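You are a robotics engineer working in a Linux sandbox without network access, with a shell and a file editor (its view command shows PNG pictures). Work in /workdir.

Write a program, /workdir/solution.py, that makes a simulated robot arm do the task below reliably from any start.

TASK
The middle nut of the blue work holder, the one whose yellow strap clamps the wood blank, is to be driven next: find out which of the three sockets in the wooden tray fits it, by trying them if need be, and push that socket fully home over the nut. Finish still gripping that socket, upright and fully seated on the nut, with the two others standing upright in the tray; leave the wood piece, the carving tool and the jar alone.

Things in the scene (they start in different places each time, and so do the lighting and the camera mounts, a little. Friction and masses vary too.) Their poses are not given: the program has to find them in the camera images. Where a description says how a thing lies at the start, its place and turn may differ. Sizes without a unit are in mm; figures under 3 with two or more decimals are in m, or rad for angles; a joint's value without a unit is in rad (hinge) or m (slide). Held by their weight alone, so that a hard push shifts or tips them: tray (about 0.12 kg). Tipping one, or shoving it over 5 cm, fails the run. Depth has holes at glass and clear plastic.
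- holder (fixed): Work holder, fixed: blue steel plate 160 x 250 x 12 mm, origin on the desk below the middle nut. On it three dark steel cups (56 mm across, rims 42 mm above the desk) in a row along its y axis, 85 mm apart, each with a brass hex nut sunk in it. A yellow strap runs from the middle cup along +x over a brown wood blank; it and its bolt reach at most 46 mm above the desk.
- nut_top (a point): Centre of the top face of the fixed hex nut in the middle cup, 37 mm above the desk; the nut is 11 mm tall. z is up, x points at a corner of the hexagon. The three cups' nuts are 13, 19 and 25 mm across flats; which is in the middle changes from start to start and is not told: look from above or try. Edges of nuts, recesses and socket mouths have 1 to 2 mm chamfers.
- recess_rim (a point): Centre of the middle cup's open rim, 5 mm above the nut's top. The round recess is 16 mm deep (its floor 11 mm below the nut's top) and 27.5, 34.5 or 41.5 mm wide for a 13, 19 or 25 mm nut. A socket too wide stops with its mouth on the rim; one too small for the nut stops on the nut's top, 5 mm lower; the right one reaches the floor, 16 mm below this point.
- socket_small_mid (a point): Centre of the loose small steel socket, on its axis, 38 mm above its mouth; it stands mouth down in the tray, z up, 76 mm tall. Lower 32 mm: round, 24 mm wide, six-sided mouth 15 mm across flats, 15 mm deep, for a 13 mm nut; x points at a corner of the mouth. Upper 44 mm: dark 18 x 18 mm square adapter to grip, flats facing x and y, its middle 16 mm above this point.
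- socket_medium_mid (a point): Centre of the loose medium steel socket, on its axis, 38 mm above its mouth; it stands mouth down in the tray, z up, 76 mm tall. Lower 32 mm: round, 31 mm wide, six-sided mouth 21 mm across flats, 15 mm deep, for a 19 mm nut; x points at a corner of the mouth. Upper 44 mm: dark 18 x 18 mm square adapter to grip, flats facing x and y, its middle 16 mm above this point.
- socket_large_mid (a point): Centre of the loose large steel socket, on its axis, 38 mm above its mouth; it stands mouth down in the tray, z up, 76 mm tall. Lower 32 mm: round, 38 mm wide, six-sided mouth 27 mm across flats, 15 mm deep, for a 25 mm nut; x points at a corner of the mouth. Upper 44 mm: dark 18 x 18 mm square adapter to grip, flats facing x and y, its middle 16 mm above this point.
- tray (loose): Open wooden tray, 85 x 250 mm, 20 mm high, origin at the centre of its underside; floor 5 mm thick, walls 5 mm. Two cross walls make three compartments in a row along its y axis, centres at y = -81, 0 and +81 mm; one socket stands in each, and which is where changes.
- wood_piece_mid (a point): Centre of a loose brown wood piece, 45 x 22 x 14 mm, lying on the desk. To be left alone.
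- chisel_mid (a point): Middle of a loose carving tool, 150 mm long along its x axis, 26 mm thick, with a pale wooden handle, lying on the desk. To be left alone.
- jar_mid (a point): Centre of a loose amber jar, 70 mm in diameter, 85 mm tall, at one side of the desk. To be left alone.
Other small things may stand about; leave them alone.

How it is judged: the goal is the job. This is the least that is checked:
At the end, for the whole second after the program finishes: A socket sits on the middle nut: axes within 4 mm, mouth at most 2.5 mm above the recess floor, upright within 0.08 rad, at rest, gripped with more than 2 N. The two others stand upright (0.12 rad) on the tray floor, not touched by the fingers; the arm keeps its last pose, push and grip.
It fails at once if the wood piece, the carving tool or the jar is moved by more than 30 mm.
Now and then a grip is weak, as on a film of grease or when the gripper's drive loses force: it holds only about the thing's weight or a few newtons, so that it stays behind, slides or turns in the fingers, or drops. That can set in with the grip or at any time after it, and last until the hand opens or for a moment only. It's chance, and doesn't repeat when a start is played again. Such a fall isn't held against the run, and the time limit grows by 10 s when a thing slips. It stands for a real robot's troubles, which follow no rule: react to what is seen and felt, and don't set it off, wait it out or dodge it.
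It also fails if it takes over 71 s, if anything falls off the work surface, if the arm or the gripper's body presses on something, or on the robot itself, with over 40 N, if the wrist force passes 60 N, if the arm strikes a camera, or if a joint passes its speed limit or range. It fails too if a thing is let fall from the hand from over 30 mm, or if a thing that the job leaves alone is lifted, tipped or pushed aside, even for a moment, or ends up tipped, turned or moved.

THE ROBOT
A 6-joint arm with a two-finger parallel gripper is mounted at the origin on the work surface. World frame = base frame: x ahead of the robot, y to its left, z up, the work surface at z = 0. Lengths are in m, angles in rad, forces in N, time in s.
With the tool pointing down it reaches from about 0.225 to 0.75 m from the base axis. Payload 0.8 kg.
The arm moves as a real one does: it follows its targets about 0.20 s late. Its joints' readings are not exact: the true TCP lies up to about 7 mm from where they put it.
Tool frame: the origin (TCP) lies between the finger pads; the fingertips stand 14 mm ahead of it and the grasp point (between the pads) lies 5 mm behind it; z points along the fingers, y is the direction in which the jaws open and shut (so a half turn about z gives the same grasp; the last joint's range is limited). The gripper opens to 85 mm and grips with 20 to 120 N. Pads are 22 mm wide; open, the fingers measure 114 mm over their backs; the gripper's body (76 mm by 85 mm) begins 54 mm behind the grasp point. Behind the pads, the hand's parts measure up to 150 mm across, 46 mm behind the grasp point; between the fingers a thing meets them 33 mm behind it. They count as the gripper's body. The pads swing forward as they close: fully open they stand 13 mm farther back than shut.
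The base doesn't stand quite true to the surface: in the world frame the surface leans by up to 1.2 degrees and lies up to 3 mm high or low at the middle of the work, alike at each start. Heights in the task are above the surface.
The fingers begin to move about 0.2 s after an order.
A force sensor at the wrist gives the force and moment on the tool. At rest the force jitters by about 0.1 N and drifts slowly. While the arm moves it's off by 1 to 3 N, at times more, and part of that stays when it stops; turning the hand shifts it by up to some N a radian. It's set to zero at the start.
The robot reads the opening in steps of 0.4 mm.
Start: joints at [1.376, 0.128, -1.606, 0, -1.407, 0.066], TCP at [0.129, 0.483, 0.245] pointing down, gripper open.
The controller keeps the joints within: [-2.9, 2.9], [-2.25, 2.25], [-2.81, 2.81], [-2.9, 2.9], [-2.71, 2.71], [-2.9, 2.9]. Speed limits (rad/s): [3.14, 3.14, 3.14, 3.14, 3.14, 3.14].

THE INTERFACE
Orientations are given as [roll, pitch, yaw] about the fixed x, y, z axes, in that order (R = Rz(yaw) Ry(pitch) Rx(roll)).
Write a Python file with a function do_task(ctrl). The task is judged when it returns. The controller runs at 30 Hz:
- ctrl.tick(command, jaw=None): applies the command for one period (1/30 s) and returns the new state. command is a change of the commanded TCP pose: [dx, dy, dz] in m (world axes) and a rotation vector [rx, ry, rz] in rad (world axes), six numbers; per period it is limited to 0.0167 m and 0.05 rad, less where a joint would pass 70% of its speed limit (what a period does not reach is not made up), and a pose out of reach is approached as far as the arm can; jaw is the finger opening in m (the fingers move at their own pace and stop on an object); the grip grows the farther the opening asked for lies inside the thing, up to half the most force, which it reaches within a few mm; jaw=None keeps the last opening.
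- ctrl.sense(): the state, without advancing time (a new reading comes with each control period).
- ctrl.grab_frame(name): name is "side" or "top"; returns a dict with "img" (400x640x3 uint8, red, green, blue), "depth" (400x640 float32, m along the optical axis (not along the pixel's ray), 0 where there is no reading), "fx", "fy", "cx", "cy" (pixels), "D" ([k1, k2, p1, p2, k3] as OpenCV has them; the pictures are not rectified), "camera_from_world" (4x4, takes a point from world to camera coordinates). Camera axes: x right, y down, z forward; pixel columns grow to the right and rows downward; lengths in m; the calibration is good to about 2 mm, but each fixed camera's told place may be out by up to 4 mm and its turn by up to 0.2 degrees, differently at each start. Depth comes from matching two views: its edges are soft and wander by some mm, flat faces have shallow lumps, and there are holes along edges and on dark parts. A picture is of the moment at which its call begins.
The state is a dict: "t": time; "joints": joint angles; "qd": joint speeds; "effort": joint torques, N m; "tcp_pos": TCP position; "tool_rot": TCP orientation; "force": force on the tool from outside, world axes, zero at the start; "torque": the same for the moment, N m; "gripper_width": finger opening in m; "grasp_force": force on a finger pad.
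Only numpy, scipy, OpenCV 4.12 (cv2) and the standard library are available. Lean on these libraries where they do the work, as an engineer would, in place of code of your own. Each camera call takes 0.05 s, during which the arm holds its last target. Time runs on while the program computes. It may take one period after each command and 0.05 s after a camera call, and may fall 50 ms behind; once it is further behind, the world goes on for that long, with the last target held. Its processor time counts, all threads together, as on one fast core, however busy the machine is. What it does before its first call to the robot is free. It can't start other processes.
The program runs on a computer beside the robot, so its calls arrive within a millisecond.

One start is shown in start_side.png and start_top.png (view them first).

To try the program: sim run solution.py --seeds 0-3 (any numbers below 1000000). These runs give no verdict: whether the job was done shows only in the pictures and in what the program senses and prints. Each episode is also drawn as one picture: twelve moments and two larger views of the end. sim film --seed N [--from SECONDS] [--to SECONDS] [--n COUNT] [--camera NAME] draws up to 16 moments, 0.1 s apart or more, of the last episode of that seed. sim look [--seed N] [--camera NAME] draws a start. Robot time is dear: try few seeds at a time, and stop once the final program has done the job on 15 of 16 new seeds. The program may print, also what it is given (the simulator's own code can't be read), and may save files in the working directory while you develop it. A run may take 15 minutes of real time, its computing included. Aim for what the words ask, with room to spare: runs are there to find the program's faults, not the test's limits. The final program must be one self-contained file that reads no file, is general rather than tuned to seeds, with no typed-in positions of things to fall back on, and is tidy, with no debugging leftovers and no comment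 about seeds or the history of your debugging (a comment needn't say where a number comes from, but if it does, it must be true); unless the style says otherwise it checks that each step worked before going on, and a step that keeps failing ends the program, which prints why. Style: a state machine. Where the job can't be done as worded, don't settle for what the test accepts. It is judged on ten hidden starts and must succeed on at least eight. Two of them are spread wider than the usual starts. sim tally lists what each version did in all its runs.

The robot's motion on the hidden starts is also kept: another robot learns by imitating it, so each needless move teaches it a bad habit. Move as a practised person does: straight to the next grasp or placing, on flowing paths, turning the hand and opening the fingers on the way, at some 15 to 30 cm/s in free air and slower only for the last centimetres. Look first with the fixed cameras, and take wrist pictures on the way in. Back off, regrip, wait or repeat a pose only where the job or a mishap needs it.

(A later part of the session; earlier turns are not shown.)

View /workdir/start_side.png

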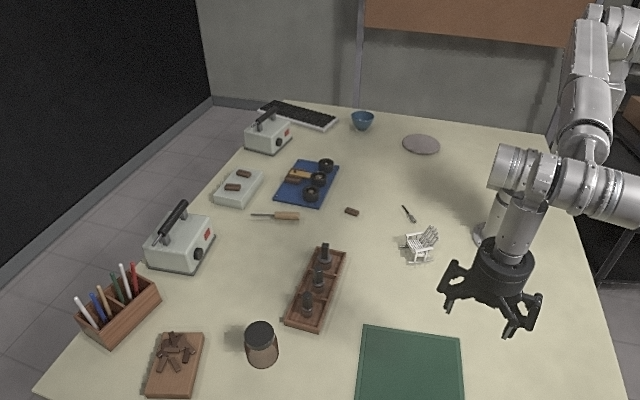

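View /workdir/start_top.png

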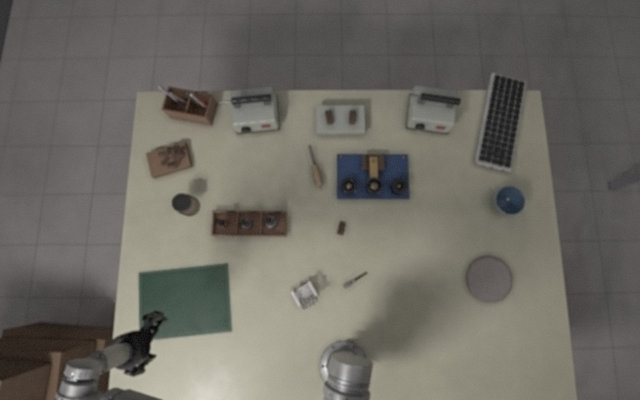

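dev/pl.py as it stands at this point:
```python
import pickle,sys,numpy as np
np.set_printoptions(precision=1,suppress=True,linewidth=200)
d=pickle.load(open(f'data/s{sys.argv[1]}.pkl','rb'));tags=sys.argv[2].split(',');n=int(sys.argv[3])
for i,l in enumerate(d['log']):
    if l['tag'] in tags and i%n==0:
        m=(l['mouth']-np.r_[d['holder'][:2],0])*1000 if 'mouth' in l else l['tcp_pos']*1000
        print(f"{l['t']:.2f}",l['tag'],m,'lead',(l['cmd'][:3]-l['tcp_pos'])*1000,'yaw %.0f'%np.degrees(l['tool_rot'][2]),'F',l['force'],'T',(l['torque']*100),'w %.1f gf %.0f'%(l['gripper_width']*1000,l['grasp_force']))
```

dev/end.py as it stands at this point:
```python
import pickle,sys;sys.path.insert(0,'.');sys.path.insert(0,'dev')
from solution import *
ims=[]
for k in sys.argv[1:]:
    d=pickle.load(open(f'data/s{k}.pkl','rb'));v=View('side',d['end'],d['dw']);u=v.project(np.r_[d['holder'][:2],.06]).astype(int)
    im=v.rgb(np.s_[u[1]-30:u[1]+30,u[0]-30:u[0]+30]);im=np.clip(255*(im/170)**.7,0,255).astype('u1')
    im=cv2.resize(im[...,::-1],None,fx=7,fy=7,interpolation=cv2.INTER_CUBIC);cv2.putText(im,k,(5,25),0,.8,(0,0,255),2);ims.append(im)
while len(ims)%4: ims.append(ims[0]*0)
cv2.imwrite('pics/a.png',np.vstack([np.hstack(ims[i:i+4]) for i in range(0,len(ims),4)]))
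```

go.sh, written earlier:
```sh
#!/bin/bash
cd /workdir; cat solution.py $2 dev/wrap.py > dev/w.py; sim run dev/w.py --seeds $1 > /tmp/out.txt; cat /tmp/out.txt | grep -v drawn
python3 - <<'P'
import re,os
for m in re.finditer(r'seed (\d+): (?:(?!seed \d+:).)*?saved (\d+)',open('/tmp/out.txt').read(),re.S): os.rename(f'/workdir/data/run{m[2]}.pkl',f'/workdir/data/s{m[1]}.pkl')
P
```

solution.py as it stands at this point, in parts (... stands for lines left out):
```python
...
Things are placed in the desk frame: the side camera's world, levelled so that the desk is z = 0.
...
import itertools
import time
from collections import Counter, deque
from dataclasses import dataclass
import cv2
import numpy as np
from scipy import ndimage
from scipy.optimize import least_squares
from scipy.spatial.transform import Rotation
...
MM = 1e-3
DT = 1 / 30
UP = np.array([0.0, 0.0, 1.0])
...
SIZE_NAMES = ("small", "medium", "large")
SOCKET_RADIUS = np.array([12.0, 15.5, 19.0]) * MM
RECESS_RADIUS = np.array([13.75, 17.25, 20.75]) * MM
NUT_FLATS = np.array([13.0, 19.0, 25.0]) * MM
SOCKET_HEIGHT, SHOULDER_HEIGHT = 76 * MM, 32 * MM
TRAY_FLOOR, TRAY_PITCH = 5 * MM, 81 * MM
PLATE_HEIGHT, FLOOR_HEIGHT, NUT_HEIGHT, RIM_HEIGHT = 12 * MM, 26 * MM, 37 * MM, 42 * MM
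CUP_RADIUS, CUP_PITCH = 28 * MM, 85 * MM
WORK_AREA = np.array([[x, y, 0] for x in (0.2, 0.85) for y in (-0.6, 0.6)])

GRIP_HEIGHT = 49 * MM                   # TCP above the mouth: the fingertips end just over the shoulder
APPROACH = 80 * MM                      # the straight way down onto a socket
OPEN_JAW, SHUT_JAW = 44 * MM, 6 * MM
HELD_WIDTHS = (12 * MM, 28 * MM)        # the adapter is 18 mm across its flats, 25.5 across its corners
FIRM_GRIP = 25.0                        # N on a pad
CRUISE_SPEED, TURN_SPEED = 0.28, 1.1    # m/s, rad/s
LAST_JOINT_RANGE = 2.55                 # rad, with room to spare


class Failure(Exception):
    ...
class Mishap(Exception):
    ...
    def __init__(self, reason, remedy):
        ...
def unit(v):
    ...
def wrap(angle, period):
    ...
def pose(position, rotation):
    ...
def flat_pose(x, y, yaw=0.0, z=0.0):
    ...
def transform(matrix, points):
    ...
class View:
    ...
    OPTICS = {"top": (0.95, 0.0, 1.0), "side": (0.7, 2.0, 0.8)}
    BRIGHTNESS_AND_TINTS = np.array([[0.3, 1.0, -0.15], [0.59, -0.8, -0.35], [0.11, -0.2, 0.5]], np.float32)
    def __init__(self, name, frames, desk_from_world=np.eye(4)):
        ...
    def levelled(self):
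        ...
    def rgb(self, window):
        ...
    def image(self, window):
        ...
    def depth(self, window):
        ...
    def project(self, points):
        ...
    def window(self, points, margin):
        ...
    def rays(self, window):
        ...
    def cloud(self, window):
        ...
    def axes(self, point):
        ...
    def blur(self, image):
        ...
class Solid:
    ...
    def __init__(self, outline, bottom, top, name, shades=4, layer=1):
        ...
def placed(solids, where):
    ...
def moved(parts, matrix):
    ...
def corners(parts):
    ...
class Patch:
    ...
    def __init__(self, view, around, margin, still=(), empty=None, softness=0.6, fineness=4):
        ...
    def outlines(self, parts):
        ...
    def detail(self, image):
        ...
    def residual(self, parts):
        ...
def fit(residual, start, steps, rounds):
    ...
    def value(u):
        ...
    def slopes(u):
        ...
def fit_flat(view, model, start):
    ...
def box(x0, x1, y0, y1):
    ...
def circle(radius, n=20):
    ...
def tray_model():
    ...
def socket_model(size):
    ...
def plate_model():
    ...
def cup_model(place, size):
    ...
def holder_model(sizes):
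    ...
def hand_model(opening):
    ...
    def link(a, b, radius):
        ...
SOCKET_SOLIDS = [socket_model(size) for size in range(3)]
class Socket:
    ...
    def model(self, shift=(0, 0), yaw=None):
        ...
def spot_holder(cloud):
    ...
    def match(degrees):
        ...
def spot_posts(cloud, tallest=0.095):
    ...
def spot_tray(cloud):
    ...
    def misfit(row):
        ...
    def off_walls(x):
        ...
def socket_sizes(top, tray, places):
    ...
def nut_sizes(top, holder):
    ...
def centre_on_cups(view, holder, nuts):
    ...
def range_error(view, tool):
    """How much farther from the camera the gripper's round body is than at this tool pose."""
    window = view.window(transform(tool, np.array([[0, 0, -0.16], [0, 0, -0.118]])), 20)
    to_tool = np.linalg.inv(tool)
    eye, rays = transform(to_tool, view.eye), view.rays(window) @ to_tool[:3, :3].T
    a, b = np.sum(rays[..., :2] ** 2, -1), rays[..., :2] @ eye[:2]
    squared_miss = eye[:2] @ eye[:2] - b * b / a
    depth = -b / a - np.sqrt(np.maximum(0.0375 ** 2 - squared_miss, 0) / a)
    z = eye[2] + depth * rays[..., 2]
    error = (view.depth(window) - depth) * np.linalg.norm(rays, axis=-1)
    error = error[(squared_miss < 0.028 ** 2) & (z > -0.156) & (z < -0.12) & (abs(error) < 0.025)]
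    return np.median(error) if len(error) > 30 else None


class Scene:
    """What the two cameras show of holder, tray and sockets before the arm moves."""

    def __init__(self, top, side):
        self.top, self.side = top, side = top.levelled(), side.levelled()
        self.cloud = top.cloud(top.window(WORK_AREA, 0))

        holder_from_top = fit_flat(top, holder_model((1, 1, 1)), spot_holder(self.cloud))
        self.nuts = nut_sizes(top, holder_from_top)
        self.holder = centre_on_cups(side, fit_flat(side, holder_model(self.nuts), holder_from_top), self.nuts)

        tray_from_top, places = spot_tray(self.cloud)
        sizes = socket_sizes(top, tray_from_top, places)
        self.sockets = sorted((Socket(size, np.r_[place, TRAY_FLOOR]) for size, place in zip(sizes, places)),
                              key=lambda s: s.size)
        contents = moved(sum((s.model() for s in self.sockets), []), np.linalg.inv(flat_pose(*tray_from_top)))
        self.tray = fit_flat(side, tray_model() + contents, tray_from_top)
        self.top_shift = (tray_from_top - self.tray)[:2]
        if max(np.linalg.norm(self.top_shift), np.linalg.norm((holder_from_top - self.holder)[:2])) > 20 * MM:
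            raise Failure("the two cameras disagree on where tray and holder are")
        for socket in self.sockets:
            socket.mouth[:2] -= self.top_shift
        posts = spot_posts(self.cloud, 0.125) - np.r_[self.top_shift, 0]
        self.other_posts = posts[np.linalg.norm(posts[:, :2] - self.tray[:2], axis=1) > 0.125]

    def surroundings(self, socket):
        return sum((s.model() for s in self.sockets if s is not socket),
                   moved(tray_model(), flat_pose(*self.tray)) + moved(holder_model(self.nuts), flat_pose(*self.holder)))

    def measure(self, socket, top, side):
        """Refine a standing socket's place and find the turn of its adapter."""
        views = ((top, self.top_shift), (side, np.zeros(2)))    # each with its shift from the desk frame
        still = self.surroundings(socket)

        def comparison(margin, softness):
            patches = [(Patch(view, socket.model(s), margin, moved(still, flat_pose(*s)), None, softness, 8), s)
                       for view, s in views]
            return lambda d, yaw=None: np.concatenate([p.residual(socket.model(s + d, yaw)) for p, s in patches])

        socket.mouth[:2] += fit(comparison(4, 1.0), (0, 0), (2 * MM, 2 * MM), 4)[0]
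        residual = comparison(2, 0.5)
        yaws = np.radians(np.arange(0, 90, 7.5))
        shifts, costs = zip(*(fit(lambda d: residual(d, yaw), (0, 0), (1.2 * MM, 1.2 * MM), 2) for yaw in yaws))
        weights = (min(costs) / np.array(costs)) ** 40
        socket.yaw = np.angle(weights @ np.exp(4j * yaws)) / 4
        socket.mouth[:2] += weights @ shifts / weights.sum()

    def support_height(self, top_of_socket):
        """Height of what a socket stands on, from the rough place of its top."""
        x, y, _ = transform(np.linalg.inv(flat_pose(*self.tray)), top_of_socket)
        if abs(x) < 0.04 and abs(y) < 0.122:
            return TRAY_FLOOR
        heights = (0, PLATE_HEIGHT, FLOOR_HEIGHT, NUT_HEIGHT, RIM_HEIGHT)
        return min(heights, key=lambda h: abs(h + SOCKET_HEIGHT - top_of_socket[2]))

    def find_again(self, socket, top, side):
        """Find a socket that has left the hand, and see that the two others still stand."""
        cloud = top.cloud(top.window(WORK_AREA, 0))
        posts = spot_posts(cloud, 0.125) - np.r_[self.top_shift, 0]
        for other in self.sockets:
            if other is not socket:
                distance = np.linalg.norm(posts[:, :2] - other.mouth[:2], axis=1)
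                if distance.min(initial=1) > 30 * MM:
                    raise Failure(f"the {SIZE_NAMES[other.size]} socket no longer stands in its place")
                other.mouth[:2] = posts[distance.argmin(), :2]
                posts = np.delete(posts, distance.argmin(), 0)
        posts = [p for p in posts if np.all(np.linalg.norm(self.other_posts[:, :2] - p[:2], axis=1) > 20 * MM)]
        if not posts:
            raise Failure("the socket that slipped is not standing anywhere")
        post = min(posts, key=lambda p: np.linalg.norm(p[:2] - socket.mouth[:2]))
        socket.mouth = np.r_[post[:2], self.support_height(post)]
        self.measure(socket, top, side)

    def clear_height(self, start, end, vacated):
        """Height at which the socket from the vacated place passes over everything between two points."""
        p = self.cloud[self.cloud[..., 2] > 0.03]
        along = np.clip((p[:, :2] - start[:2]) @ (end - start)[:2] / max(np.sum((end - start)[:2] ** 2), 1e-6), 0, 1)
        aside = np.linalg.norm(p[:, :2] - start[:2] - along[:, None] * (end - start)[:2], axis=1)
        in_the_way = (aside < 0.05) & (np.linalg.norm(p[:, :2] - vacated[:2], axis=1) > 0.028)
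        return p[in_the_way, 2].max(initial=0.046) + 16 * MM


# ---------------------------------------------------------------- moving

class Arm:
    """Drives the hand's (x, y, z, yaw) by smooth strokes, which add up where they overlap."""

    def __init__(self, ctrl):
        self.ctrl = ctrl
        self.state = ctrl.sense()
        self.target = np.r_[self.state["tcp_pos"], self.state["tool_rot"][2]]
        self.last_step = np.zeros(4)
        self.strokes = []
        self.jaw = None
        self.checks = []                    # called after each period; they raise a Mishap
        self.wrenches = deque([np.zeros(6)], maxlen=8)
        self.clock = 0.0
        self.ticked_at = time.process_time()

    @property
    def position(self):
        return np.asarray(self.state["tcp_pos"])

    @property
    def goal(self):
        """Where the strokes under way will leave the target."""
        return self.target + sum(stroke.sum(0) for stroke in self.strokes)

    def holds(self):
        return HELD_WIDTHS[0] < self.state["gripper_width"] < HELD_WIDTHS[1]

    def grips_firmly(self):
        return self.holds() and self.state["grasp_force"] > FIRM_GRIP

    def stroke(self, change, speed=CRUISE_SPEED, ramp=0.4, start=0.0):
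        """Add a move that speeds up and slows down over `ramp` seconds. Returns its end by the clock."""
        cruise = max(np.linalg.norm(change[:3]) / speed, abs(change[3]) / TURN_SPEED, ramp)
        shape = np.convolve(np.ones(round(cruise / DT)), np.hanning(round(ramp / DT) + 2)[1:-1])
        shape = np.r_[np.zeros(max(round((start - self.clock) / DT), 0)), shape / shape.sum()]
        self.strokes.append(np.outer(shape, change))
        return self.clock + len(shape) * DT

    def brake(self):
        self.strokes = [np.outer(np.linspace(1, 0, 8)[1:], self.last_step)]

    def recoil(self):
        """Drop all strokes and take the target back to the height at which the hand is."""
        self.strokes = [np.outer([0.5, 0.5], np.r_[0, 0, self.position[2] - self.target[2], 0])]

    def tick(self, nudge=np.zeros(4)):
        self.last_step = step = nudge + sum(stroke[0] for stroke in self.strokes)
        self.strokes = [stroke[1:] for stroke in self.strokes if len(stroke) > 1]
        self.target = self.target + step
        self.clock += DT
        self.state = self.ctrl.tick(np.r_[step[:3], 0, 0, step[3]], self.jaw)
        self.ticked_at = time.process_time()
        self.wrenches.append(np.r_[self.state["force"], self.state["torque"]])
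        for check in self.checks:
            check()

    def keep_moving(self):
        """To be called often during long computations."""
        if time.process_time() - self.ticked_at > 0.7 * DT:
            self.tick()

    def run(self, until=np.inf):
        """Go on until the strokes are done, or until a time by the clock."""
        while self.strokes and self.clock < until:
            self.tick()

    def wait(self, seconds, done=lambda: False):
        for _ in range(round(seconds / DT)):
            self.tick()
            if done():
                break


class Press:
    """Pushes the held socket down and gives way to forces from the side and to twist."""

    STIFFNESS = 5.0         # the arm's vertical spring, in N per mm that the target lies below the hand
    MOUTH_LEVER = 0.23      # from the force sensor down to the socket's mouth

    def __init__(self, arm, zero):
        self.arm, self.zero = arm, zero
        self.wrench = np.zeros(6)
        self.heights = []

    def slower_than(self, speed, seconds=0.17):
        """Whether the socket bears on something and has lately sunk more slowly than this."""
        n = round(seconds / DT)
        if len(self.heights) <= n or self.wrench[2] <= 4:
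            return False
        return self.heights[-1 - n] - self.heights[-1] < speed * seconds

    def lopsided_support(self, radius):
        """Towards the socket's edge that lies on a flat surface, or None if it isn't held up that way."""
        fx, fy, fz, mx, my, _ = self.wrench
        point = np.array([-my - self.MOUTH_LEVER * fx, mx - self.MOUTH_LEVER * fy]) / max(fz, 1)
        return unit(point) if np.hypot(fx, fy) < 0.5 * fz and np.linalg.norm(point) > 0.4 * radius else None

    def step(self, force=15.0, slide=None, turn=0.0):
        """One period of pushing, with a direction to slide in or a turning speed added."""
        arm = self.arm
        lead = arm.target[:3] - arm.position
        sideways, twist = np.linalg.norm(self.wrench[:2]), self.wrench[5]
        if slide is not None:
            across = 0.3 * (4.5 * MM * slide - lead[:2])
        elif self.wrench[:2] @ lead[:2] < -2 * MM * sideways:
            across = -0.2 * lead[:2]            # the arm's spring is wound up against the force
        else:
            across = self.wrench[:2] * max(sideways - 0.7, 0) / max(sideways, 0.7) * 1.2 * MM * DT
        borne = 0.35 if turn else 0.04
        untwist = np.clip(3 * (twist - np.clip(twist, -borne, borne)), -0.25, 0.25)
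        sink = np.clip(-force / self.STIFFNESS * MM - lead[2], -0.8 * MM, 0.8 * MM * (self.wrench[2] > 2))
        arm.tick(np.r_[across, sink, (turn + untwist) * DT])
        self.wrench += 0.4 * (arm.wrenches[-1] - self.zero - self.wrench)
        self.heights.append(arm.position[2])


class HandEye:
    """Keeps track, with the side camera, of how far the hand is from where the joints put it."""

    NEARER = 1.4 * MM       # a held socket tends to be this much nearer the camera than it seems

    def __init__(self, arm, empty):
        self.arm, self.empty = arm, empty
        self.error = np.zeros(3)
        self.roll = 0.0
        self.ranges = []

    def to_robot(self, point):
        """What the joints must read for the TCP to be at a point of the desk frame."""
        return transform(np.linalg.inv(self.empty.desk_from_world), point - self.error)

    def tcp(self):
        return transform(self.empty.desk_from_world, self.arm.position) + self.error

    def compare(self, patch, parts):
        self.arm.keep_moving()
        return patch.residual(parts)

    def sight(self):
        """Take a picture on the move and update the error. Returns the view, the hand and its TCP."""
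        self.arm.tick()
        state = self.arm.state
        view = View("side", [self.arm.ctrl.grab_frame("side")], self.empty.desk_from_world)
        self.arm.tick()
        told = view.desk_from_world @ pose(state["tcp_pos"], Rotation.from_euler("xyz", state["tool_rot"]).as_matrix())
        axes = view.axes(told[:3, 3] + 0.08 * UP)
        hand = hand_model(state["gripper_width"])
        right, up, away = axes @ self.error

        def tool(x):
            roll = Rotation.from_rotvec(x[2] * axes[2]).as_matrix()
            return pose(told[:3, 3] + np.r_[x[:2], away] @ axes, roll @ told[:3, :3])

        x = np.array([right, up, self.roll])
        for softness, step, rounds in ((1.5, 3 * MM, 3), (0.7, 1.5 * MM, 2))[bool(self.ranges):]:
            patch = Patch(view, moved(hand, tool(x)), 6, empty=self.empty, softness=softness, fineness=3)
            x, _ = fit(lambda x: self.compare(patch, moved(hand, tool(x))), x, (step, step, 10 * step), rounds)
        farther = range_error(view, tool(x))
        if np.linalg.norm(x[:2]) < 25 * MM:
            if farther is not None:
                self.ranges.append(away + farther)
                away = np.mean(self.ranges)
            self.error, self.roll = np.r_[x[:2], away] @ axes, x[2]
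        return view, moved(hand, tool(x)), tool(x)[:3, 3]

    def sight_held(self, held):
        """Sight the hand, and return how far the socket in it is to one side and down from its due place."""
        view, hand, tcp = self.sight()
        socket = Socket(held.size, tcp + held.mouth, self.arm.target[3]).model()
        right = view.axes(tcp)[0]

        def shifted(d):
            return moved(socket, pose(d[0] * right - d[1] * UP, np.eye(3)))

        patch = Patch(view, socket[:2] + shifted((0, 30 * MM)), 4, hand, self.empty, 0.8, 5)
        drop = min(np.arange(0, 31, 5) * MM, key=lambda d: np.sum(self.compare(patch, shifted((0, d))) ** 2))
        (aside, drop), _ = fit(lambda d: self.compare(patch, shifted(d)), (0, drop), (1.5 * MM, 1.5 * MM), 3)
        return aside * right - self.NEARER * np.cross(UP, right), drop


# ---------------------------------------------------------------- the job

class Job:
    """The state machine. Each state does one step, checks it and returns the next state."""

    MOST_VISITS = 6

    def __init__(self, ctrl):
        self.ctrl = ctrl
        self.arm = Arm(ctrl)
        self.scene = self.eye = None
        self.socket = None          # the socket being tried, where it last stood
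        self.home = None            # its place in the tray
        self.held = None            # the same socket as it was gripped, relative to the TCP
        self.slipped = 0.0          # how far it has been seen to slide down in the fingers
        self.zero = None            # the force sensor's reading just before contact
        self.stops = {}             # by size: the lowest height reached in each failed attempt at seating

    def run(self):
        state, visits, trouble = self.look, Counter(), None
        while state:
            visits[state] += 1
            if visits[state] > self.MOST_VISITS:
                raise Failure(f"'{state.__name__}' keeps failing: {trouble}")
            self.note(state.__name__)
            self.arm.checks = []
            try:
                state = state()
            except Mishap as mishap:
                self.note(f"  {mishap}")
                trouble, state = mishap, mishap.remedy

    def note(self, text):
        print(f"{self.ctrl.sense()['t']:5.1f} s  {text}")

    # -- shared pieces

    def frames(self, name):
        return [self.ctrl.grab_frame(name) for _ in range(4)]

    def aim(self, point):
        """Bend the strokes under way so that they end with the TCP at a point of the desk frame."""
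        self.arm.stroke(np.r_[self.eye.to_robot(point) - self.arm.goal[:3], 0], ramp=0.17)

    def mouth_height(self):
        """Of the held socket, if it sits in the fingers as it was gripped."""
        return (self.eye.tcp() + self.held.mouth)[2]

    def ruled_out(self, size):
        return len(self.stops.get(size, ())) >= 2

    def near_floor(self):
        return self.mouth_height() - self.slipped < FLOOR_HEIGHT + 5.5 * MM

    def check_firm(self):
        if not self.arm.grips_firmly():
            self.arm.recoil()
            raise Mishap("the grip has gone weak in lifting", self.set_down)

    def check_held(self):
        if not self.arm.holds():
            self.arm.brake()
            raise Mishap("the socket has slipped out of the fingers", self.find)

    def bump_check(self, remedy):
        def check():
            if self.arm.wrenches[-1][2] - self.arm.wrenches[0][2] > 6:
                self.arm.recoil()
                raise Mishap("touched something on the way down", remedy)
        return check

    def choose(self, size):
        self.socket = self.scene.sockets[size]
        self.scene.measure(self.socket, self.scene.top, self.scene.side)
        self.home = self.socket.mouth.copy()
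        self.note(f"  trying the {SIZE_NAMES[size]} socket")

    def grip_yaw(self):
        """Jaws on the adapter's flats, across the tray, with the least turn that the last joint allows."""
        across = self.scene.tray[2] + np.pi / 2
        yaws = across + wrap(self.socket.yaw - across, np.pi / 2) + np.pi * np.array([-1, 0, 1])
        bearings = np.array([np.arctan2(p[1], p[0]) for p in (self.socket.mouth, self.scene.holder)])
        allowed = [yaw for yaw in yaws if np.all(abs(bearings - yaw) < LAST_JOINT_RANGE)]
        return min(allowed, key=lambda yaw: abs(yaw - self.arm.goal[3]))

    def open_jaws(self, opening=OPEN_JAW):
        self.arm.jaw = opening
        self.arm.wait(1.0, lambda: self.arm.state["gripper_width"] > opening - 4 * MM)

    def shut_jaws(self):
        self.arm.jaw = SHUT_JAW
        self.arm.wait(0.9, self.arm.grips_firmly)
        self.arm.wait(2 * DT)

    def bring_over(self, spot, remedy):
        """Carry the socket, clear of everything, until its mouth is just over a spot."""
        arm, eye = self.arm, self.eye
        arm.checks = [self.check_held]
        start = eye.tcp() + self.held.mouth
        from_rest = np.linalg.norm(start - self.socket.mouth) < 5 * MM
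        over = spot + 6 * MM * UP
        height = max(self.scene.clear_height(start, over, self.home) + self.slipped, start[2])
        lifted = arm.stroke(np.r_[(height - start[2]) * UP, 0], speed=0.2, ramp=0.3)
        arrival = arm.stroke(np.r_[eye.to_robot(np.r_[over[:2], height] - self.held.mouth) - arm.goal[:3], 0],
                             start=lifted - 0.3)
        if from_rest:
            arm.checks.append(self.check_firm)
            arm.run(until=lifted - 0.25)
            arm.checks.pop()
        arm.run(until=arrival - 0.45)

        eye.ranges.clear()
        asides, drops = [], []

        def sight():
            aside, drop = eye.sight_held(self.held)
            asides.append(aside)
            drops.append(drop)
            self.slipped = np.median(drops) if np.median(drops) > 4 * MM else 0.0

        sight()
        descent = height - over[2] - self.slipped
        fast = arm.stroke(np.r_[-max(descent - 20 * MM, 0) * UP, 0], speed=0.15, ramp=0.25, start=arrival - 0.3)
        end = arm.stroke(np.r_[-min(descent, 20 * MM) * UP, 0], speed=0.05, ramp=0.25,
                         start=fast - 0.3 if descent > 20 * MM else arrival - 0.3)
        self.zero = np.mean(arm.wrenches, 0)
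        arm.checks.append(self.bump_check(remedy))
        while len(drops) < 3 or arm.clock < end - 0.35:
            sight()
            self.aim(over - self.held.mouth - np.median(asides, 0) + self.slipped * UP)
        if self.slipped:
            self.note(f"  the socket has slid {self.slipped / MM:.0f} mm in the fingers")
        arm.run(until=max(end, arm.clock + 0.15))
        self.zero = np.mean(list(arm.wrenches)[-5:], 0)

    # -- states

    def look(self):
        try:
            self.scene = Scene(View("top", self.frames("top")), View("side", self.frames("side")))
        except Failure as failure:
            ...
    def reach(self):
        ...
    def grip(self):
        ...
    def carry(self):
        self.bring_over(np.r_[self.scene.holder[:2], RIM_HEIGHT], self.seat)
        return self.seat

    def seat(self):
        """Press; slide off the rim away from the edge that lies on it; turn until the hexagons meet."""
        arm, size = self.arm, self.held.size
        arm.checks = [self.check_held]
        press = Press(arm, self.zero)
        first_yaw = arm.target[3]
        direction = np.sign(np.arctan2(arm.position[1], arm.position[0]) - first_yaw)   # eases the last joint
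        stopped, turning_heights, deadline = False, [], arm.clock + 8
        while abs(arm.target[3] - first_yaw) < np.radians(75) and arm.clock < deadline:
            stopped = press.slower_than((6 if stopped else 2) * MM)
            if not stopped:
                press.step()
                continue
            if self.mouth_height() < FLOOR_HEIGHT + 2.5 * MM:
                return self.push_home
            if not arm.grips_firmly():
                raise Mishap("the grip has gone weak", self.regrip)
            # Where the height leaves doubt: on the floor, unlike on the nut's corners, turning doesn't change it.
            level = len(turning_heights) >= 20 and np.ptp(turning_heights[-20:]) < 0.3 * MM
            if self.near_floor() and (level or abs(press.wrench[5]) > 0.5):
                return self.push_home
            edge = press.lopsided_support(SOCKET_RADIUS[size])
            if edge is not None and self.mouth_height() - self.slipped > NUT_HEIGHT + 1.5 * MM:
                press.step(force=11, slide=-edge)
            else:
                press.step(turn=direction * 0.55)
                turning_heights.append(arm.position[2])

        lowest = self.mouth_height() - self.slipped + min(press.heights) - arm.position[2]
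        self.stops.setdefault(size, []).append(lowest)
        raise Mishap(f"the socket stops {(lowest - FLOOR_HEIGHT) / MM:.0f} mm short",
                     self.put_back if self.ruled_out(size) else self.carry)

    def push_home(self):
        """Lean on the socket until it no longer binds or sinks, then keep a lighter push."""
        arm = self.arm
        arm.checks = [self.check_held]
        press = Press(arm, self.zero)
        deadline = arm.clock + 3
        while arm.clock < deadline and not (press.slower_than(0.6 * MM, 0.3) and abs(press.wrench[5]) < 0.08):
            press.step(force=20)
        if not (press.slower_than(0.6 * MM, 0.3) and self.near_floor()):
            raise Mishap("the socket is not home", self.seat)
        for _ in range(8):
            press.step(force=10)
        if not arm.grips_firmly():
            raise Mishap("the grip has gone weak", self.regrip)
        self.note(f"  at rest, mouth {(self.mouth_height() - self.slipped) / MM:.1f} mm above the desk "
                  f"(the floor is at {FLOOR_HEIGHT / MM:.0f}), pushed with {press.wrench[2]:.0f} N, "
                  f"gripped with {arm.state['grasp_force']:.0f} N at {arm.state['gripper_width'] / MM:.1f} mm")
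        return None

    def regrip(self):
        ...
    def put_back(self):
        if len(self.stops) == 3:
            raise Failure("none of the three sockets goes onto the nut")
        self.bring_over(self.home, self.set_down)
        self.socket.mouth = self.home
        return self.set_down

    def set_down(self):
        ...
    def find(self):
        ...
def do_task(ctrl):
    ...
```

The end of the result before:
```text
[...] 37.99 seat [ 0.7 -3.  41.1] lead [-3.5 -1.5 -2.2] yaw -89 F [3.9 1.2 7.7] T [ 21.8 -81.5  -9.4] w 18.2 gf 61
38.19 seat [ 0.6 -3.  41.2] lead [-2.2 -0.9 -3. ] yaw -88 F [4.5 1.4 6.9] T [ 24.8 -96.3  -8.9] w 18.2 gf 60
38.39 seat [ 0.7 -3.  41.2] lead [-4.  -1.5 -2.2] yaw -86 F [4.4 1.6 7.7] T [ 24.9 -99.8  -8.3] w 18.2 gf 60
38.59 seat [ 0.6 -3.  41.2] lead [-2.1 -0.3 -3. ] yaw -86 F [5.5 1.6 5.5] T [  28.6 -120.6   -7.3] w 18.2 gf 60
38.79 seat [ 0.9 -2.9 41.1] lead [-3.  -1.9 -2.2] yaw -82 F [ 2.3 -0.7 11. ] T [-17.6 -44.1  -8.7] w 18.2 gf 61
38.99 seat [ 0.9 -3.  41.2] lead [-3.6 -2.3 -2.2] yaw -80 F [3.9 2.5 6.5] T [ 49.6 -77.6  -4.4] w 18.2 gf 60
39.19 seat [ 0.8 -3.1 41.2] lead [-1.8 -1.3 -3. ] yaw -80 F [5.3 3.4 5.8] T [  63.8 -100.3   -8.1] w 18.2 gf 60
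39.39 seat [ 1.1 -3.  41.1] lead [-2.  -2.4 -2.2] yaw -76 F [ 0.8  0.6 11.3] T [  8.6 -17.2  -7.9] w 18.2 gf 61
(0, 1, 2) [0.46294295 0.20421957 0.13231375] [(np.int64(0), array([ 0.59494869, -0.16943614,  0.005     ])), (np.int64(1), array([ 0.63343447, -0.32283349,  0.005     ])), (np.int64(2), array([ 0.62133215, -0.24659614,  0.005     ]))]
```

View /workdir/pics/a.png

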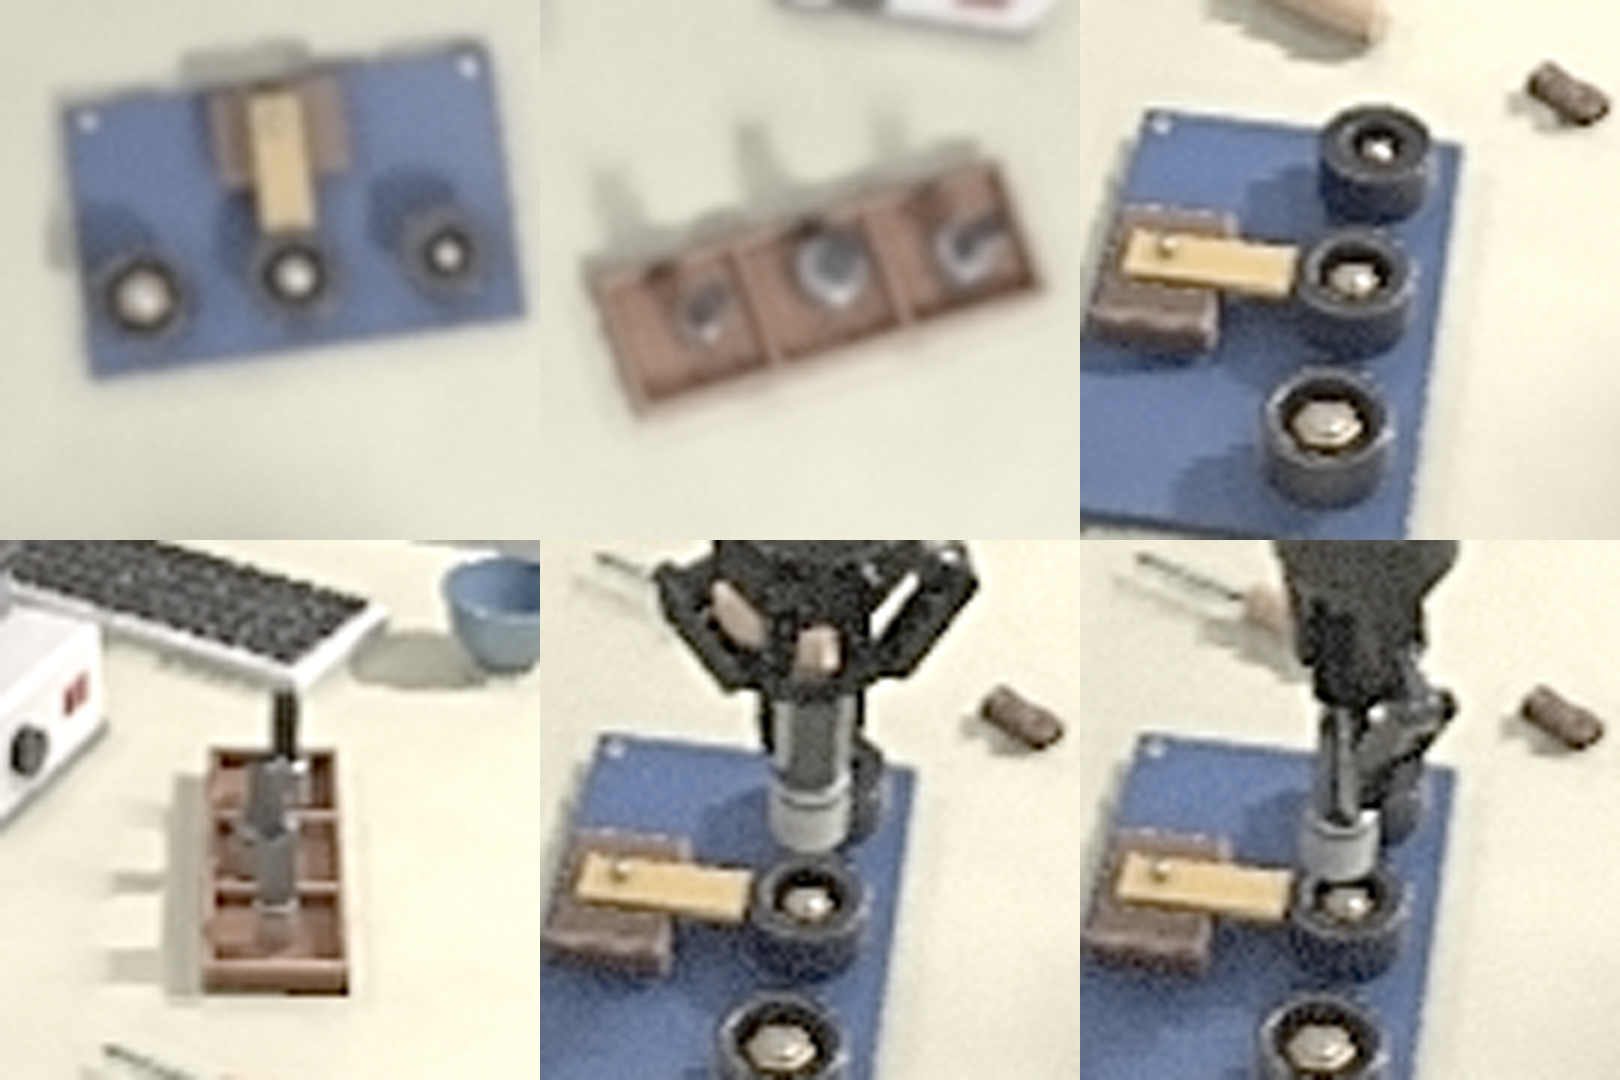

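```bash
cd /workdir; cp solution.py dev/solution_v66.py; python3 - <<'E'
s=open('solution.py').read()
a=s.index('    def bring_over(self');b=s.index('    # -- states')
s=s[:a]+'''    def swing_to(self, over):
        """Carry the socket, clear of everything, almost to above a point.

        Returns when it will be there and how far it then has to come down."""
        arm, eye = self.arm, self.eye
        arm.checks = [self.check_held]
        start = eye.tcp() + self.held.mouth
        height = max(self.scene.clear_height(start, over, self.home) + self.slipped, start[2])
        lifted = arm.stroke(np.r_[(height - start[2]) * UP, 0], speed=0.2, ramp=0.3)
        arrival = arm.stroke(np.r_[eye.to_robot(np.r_[over[:2], height] - self.held.mouth) - arm.goal[:3], 0],
                             start=lifted - 0.3)
        if np.linalg.norm(start - self.socket.mouth) < 5 * MM:
            arm.checks.append(self.check_firm)
            arm.run(until=lifted - 0.25)
            arm.checks.pop()
        arm.run(until=arrival - 0.45)
        return arrival, height - over[2]

    def start_lowering(self, descent, arrival, remedy):
        """Curve down out of the swing, slowly at the last. Returns when that will end."""
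        arm = self.arm
        fast = arm.stroke(np.r_[-max(descent - 20 * MM, 0) * UP, 0], speed=0.15, ramp=0.25, start=arrival - 0.3)
        self.zero = np.mean(arm.wrenches, 0)
        arm.checks.append(self.bump_check(remedy))
        return arm.stroke(np.r_[-min(descent, 20 * MM) * UP, 0], speed=0.05, ramp=0.25,
                          start=fast - 0.3 if descent > 20 * MM else arrival - 0.3)

    def finish_lowering(self, end):
        self.arm.run(until=max(end, self.arm.clock + 0.15))
        self.zero = np.mean(list(self.arm.wrenches)[-5:], 0)

'''+s[b:]
s=s.replace('''        self.bring_over(np.r_[self.scene.holder[:2], RIM_HEIGHT], self.seat)
        return self.seat
''','''        """Bring the socket to just over the middle cup, steering by the side camera on the way down."""
        over = np.r_[self.scene.holder[:2], RIM_HEIGHT + HOVER]
        arrival, descent = self.swing_to(over)
        self.eye.ranges.clear()
        asides, drops = [], []

        def sight():
            aside, drop = self.eye.sight_held(self.held)
            asides.append(aside)
            drops.append(drop)
            self.slipped = np.median(drops) if np.median(drops) > 4 * MM else 0.0

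        sight()
        end = self.start_lowering(descent - self.slipped, arrival, self.seat)
        while len(drops) < 3 or self.arm.clock < end - 0.35:
            sight()
            self.aim(over - self.held.mouth - np.median(asides, 0) + self.slipped * UP)
        if self.slipped:
            self.note(f"  the socket seems to hang {self.slipped / MM:.0f} mm low in the fingers")
        self.finish_lowering(end)
        return self.seat
''')
s=s.replace('''        self.bring_over(self.home, self.set_down)
''','''        arrival, descent = self.swing_to(self.home + HOVER * UP)
        self.finish_lowering(self.start_lowering(descent - self.slipped, arrival, self.set_down))
''')
s=s.replace('''            # Where the height leaves doubt: on the floor, unlike on the nut's corners, turning doesn't change it.
            level = len(turning_heights) >= 20 and np.ptp(turning_heights[-20:]) < 0.3 * MM
            if self.near_floor() and (level or abs(press.wrench[5]) > 0.5):
                return self.push_home
            edge = press.lopsided_support(SOCKET_RADIUS[size])
            if edge is not None and self.mouth_height() - self.slipped > NUT_HEIGHT + 1.5 * MM:
''','''            # Where the height leaves doubt, turning settles it: on the floor the socket stays level, and on the
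            # nut it locks. A slip may have been seen wrongly, so the lock is then needed, but the small socket
            # has too much play to lock.
            level = len(turning_heights) >= 20 and np.ptp(turning_heights[-20:]) < 0.3 * MM
            locked = abs(press.wrench[5]) > 0.5
            if self.near_floor() and (locked or (level and (size == 0 or not self.slipped))):
                return self.push_home
            edge = press.lopsided_support(SOCKET_RADIUS[size])
            if edge is not None and self.mouth_height() > NUT_HEIGHT + 1.5 * MM:
''')
s=s.replace('''OPEN_JAW, SHUT''','''HOVER = 6 * MM                          # the last of the way down with a socket, which is done by feel
OPEN_JAW, SHUT''')
s=s.replace("# how far it has been seen to slide down in the fingers","# how far it seems to have slid down in the fingers")
open('solution.py','w').write(s)
E
cat dev/f_low.py dev/f_wrong.py; dev/go.sh 107 | grep -v "sight [0-9]"; python3 dev/pl.py 107 seat,push_home 5
```

```text

_re,_gr=Job.reach,Job.grip
def reach(self):
    self.socket.mouth[2]+=.014;return _re(self)
Job.reach=reach

_ch=Job.choose
def ch(self,size):
    if not self.stops: size={0:1,1:0,2:1}[size]
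    _ch(self,size)
Job.choose=ch
seed 107: ran (15.83 s, 1.03 s of it while the program computed)
  peaks (forces smoothed over 0.04 s; joint_speed as a share of its limit): {'wrist_N': 23.74, 'joint_speed': 0.3}
  printed:
      0.0 s  look
      1.4 s    trying the medium socket
      1.4 s  reach
      6.3 s  grip
      6.8 s  carry
          sight held [-0.4  1.3  0. ] 5.6
          sight held [-0.8  1.3  0. ] 5.9
          sight held [-1.2  1.1  0. ] 6.7
          sight held [-0.8  1.2  0. ] 6.7
     10.2 s    the socket seems to hang 6 mm low in the fingers
     10.5 s  seat
     13.8 s  push_home
     14.4 s    at rest, mouth 20.1 mm above the desk (the floor is at 26), pushed with 12 N, gripped with 61 N at 17.1 mm
    done: the socket is seated on the middle nut
    END t 14.4 w 17.1 gf 61 F [ 1.4 -0.2  7.3] mouth-cup [ 3.  -6.3  0.4] held [ -0.1   0.2 -50. ]
    saved 63382
1 run
10.53 seat [ 1. -1. 59.] lead [-0.1 -0.2 -3.6] yaw 116 F [ 0.2  0.2 -2. ] T [-1.2  0.8  1.8] w 17.1 gf 59
10.70 seat [ 0.9 -1.  55.5] lead [-0.1 -0.3 -2.7] yaw 116 F [ 0.5  0.2 -1.6] T [-0.4 -0.1  1.4] w 17.1 gf 59
10.87 seat [ 1.  -0.9 53.9] lead [-0.2 -0.3 -2.6] yaw 116 F [ 1.1  0.3 -1.2] T [-2.4  0.2  2. ] w 17.1 gf 59
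11.03 seat [ 0.9 -0.9 52.1] lead [-0.1 -0.3 -2.6] yaw 116 F [ 0.4  0.6 -1.9] T [0.3 0.4 2.4] w 17.1 gf 59
11.20 seat [ 0.9 -0.9 50.2] lead [-0.1 -0.3 -2.6] yaw 116 F [ 0.4  0.1 -2. ] T [-1.2 -0.5  3.1] w 17.1 gf 59
11.37 seat [ 0.9 -0.9 48.3] lead [-0.1 -0.3 -2.6] yaw 116 F [ 0.6  0.2 -1.9] T [-1.6  2.5  3.9] w 17.1 gf 59
11.53 seat [ 0.8 -0.9 46.4] lead [-0.1 -0.3 -2.6] yaw 116 F [ 0.7  0.1 -1.3] T [-1.8 -0.5  2.3] w 17.1 gf 59
11.70 seat [ 0.8 -0.9 44.5] lead [-0.1 -0.3 -2.6] yaw 116 F [ 0.5  0.2 -1.7] T [-1.8  0.2  3.6] w 17.1 gf 59
11.87 seat [ 0.8 -0.9 42.6] lead [-0.1 -0.3 -2.6] yaw 116 F [0.5 0.2 0.7] T [-4.4  2.9  3.2] w 17.1 gf 60
12.03 seat [ 1.3 -0.8 42.1] lead [-0.7 -0.6 -3. ] yaw 116 F [-1.9 -1.3 11.3] T [-10.8  53.2   7.3] w 17.1 gf 61
12.20 seat [ 1.6 -0.6 42. ] lead [ 0.4 -3.7 -2.2] yaw 116 F [-2.2  1.  10.9] T [34.1 58.8  7.2] w 17.1 gf 61
12.37 seat [ 2.4 -1.3 42. ] lead [ 0.9 -3.5 -2.1] yaw 116 F [-0.8  2.1  8.3] T [54.  22.9  2.5] w 17.1 gf 61
12.53 seat [ 2.9 -3.3 40.7] lead [ 1.2 -1.4 -2.1] yaw 116 F [ 0.6 -1.2 -0.8] T [-18.3  -2.4   4. ] w 17.1 gf 60
12.70 seat [ 3.  -4.5 38.5] lead [ 0.9 -0.6 -2.5] yaw 115 F [ 0.8  0.3 -2. ] T [-2.1  0.8  2.8] w 17.1 gf 60
12.87 seat [ 3.8 -4.6 36.5] lead [ 0.1 -0.6 -2.7] yaw 115 F [ 0.6  0.  -1.8] T [-0.3  0.3  1.9] w 17.1 gf 60
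13.03 seat [ 3.9 -5.  34.8] lead [ 0.1 -0.  -2.7] yaw 115 F [-1.3 -2.   1.5] T [-54.   34.6   3.5] w 17.1 gf 60
13.20 seat [ 3.8 -5.6 33. ] lead [ 0.1  0.2 -2.3] yaw 115 F [-1.3 -2.5 -0.8] T [-75.5  40.5   4.1] w 17.1 gf 60
13.37 seat [ 3.6 -5.9 30.6] lead [-0.  -0.1 -2.6] yaw 115 F [-1.7 -2.9 -0.7] T [-81.5  44.7   3.2] w 17.1 gf 60
13.53 seat [ 3.5 -6.  28.6] lead [-0.3 -0.5 -2.6] yaw 115 F [-2.  -2.5 -0.5] T [-76.2  46.1   2.3] w 17.1 gf 60
13.70 seat [ 3.4 -6.1 26.7] lead [-0.6 -0.9 -2.7] yaw 115 F [-2.9 -2.5  4.9] T [-66.2  75.6   1.4] w 17.1 gf 60
13.87 push_home [ 3.5 -6.1 26.4] lead [-1.  -1.3 -3.8] yaw 115 F [-5.8 -2.9 14.9] T [-75.  144.2   2.3] w 17.1 gf 61
14.03 push_home [ 3.5 -6.1 26.3] lead [-2.  -1.7 -4. ] yaw 115 F [-7.9 -3.4 22. ] T [-85.2 190.4   2.8] w 17.1 gf 62
14.20 push_home [ 3.4 -6.1 26.3] lead [-3.2 -2.3 -3.2] yaw 115 F [-6.4 -2.4 21.8] T [-74.3 157.2   3.3] w 17.1 gf 62
14.37 push_home [ 3.2 -6.2 26.4] lead [-4.  -2.6 -2. ] yaw 115 F [-0.3 -1.  10.7] T [-31.4  31.4  -0.3] w 17.1 gf 61
```

```bash
cd /workdir; export OPENBLAS_NUM_THREADS=1; ls -la --time-style=full-iso data/s*.pkl | awk '{print $7,$9}' | tr '\n' ' '; cat > dev/reg.py <<'E'
import pickle,sys;sys.path.insert(0,'.')
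from solution import *
np.set_printoptions(precision=1,suppress=True,linewidth=200)
class A:
    def tick(s):pass
    def keep_moving(s):pass
    def grab_frame(s,n):return s.f
for k in sys.argv[1:]:
    d=pickle.load(open(f'data/s{k}.pkl','rb'));P=d['pics'];L=d['log']
    if 'mouth' not in L[-1] or any(l['tag'] in('put_back','find','set_down') for l in L):continue
    side=View('side',[p[2] for p in P[4:8]],d['dw']);top=View('top',[p[2] for p in P[:4]]).levelled()
    size=nut_sizes(top,fit_flat(top,holder_model((1,1,1)),d['holder']))[1]
    a=A();a.ctrl=a;e=HandEye(a,side);drops=[];asides=[];held=None
    for n,l,f in P[8:]:
        a.f=f;a.state=l;a.target=l['cmd']
        if l['tag']=='reach': e.sight()
        elif l['tag']=='carry':
            if held is None:
                g=[x for x in L if 'mouth' in x][0];a.position=np.array(g['tcp_pos'])
                held=Socket(size,np.r_[0,0,(g['mouth']-e.tcp())[2]]);e.ranges.clear()
            x,y=e.sight_held(held);drops.append(y);asides.append(x)
    h=np.r_[d['holder'][:2],.04];away=unit((h-side.eye)*[1,1,0]);right=np.cross(away,UP)
    m=(L[-1]['mouth']-h)*1000
    print(k,size,'drop %.1f'%(np.median(drops)*1000),'away %.1f right %.1f'%(m@away,m@right),'aside %.1f'%(np.median(asides,0)@right*1000),'z %.1f'%(m[2]+14))
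E
python3 dev/reg.py $(seq 0 23) 107; python3 dev/end.py 107
```

View /workdir/pics/a.png

```text
07:07:04.641729362 data/s0.pkl 07:06:58.913729362 data/s1.pkl 07:19:41.481729362 data/s10.pkl 07:43:50.005729362 data/s107.pkl 07:19:45.697729362 data/s11.pkl 07:20:44.989729362 data/s12.pkl 07:21:51.453729362 data/s13.pkl 07:24:44.257729362 data/s14.pkl 07:24:55.017729362 data/s15.pkl 07:24:39.785729362 data/s16.pkl 07:24:46.305729362 data/s17.pkl 07:27:35.217729362 data/s18.pkl 07:29:12.025729362 data/s19.pkl 07:07:10.209729362 data/s2.pkl 07:28:08.929729362 data/s20.pkl 07:30:14.693729362 data/s21.pkl 07:30:09.021729362 data/s22.pkl 07:31:35.221729362 data/s23.pkl 07:07:03.017729362 data/s3.pkl 07:16:29.253729362 data/s4.pkl 07:16:24.717729362 data/s5.pkl 07:16:24.157729362 data/s6.pkl 07:16:19.605729362 data/s7.pkl 07:17:15.485729362 data/s8.pkl 07:17:21.449729362 data/s9.pkl 0 2 drop -1.6 away 3.8 right 0.4 aside -0.6 z -1.2
1 0 drop -1.3 away 3.1 right -2.5 aside -0.0 z 0.4
2 1 drop -0.2 away 2.0 right -0.6 aside 0.9 z -0.1
3 0 drop -0.9 away 2.7 right -1.3 aside 1.0 z 0.2
4 2 drop -2.0 away 1.6 right -0.5 aside 0.4 z -1.9
5 1 drop 0.0 away 1.7 right -0.5 aside 0.1 z 1.8
6 1 drop -1.4 away 2.5 right 0.3 aside 0.2 z 0.0
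7 0 drop -0.8 away 2.4 right -0.3 aside -0.1 z 0.3
8 1 drop -1.6 away 0.9 right -1.4 aside 0.5 z 1.0
9 1 drop -2.3 away -0.3 right -1.6 aside 1.3 z -0.0
10 2 drop -0.1 away 2.8 right 0.6 aside -0.1 z -0.3
11 2 drop -0.7 away 2.3 right 0.3 aside -0.5 z 0.2
12 1 drop -2.1 away 0.8 right -0.4 aside 0.2 z 0.1
14 2 drop -0.2 away -0.9 right 0.3 aside -0.3 z 1.6
15 1 drop -0.4 away -0.6 right 0.2 aside -0.5 z 3.2
16 0 drop -1.4 away 0.4 right -1.2 aside -0.5 z 0.1
17 0 drop 0.1 away 3.1 right 0.7 aside -0.3 z -0.4
21 2 drop 14.4 away 1.2 right -1.6 aside 1.2 z 14.1
22 2 drop 14.9 away 1.5 right -1.6 aside -0.3 z 14.8
107 1 drop 6.3 away 6.9 right -1.4 aside 0.5 z 0.4
```

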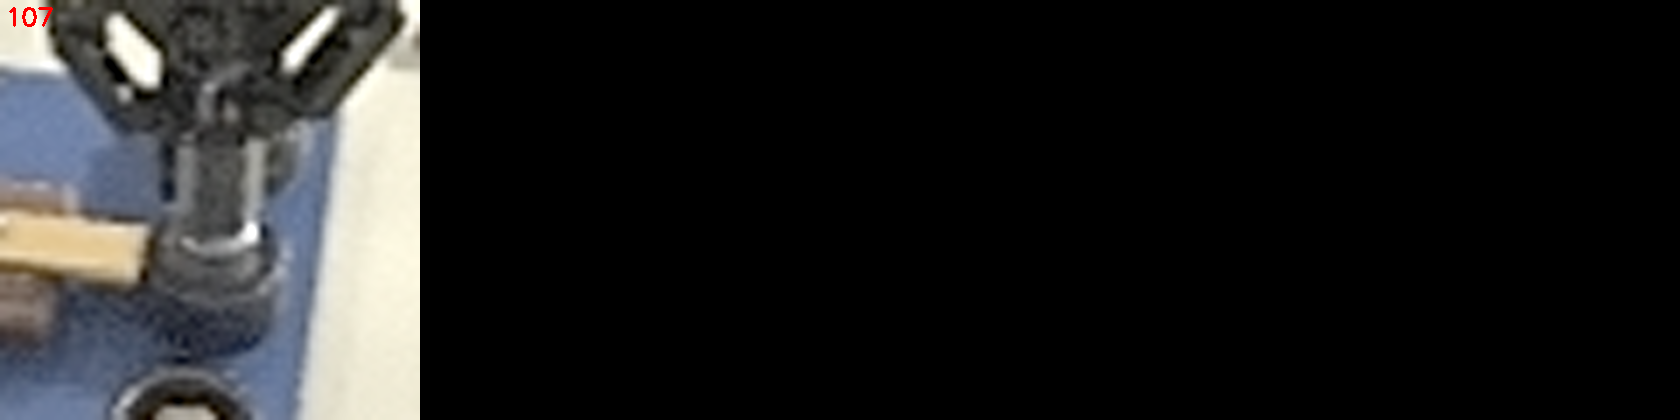

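```bash
cd /workdir; python3 - <<'E'
s=open('solution.py').read()
s=s.replace("NEARER = 1.4 * MM ","NEARER = 2.0 * MM ")
s=s.replace('''        return aside * right - self.NEARER * np.cross(UP, right), drop
''','''        # A socket that sits nearer the camera looks lower too, which is the likelier cause of a small drop.
        nearer = self.NEARER + (0.7 * drop if drop < 9 * MM else 0)
        return aside * right - nearer * np.cross(UP, right), drop
''')
s=s.replace('''        self.note(f"  at rest, mouth {(self.mouth_height() - self.slipped) / MM:.1f} mm above the desk "
                  f"(the floor is at {FLOOR_HEIGHT / MM:.0f}), pushed with {press.wrench[2]:.0f} N, "
''','''        self.note(f"  at rest, with the hand {(self.mouth_height() - FLOOR_HEIGHT) / MM:+.1f} mm from its height "
                  f"for a seated socket; pushed with {press.wrench[2]:.0f} N, "
''')
open('solution.py','w').write(s)
E
awk 'length>120' solution.py; dev/go.sh 107 | grep -v "sight"; dev/go.sh 21,23 dev/f_low.py | grep -v sight;  dev/go.sh 18 dev/f_wrong.py | grep -v sight
```

```text
seed 107: ran (14.82 s, 0.37 s of it while the program computed)
  peaks (forces smoothed over 0.04 s; joint_speed as a share of its limit): {'wrist_N': 27.58, 'joint_speed': 0.3}
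  printed:
      0.0 s  look
      0.8 s    trying the medium socket
      0.8 s  reach
      5.7 s  grip
      6.1 s  carry
      9.7 s    the socket seems to hang 6 mm low in the fingers
      9.9 s  seat
     12.8 s  push_home
     13.4 s    at rest, with the hand +0.7 mm from its height for a seated socket; pushed with 19 N, gripped with 62 N at 17.1 mm
    done: the socket is seated on the middle nut
    END t 13.4 w 17.1 gf 62 F [ 0.   0.5 14.1] mouth-cup [ 3.2 -6.2  0.7] held [ -0.    0.  -50.1]
    saved 63382
1 run
seed 21: ran (13.01 s, 0.54 s of it while the program computed)
  peaks (forces smoothed over 0.04 s; joint_speed as a share of its limit): {'wrist_N': 21.21, 'joint_speed': 0.22}
  printed:
      0.0 s  look
      0.9 s    trying the large socket
      0.9 s  reach
      4.8 s  grip
      5.2 s  carry
      7.4 s    the socket seems to hang 15 mm low in the fingers
      7.6 s  seat
     11.0 s  push_home
     11.6 s    at rest, with the hand +14.0 mm from its height for a seated socket; pushed with 14 N, gripped with 63 N at 16.7 mm
    done: the socket is seated on the middle nut
    END t 11.6 w 16.7 gf 63 F [-1.7 -0.3 10. ] mouth-cup [ 2.5 -0.2 14. ] held [ -0.1  -0.3 -50. ]
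    saved 79087
seed 23: ran (16.27 s, 0.94 s of it while the program computed)
  peaks (forces smoothed over 0.04 s; joint_speed as a share of its limit): {'wrist_N': 27.32, 'joint_speed': 0.25}
  printed:
      0.0 s  look
      1.3 s    trying the large socket
      1.3 s  reach
      6.1 s  grip
      6.5 s  carry
      9.7 s    the socket seems to hang 14 mm low in the fingers
      9.9 s  seat
     14.2 s  push_home
     14.9 s    at rest, with the hand +14.8 mm from its height for a seated socket; pushed with 15 N, gripped with 63 N at 16.7 mm
    done: the socket is seated on the middle nut
    END t 14.9 w 16.7 gf 63 F [ 0.2  0.6 11.3] mouth-cup [ 1.5 -0.2 14.8] held [ -0.   -0.1 -50.2]
    saved 11628
2 run
seed 18: ran (33.98 s, 1.2 s of it while the program computed)
  peaks (forces smoothed over 0.04 s; joint_speed as a share of its limit): {'wrist_N': 21.65, 'joint_speed': 0.18}
  printed:
      0.0 s  look
      1.4 s    trying the small socket
      1.4 s  reach
      4.3 s  grip
      4.8 s  carry
      7.8 s  seat
     11.9 s    the socket stops 9 mm short
     11.9 s  carry
     13.5 s  seat
     17.5 s    the socket stops 11 mm short
     17.5 s  put_back
     20.6 s  set_down
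     23.0 s    trying the medium socket
     23.0 s  reach
     24.9 s  grip
     25.4 s  carry
     29.2 s  seat
     31.9 s  push_home
     32.5 s    at rest, with the hand -1.0 mm from its height for a seated socket; pushed with 17 N, gripped with 62 N at 17.5 mm
    done: the socket is seated on the middle nut
    END t 32.5 w 17.5 gf 62 F [-0.7 -0.3 13.4] mouth-cup [ 0.5 -2.4 -1. ] held [  0.1  -0.4 -50. ]
    saved 34964
1 run
```

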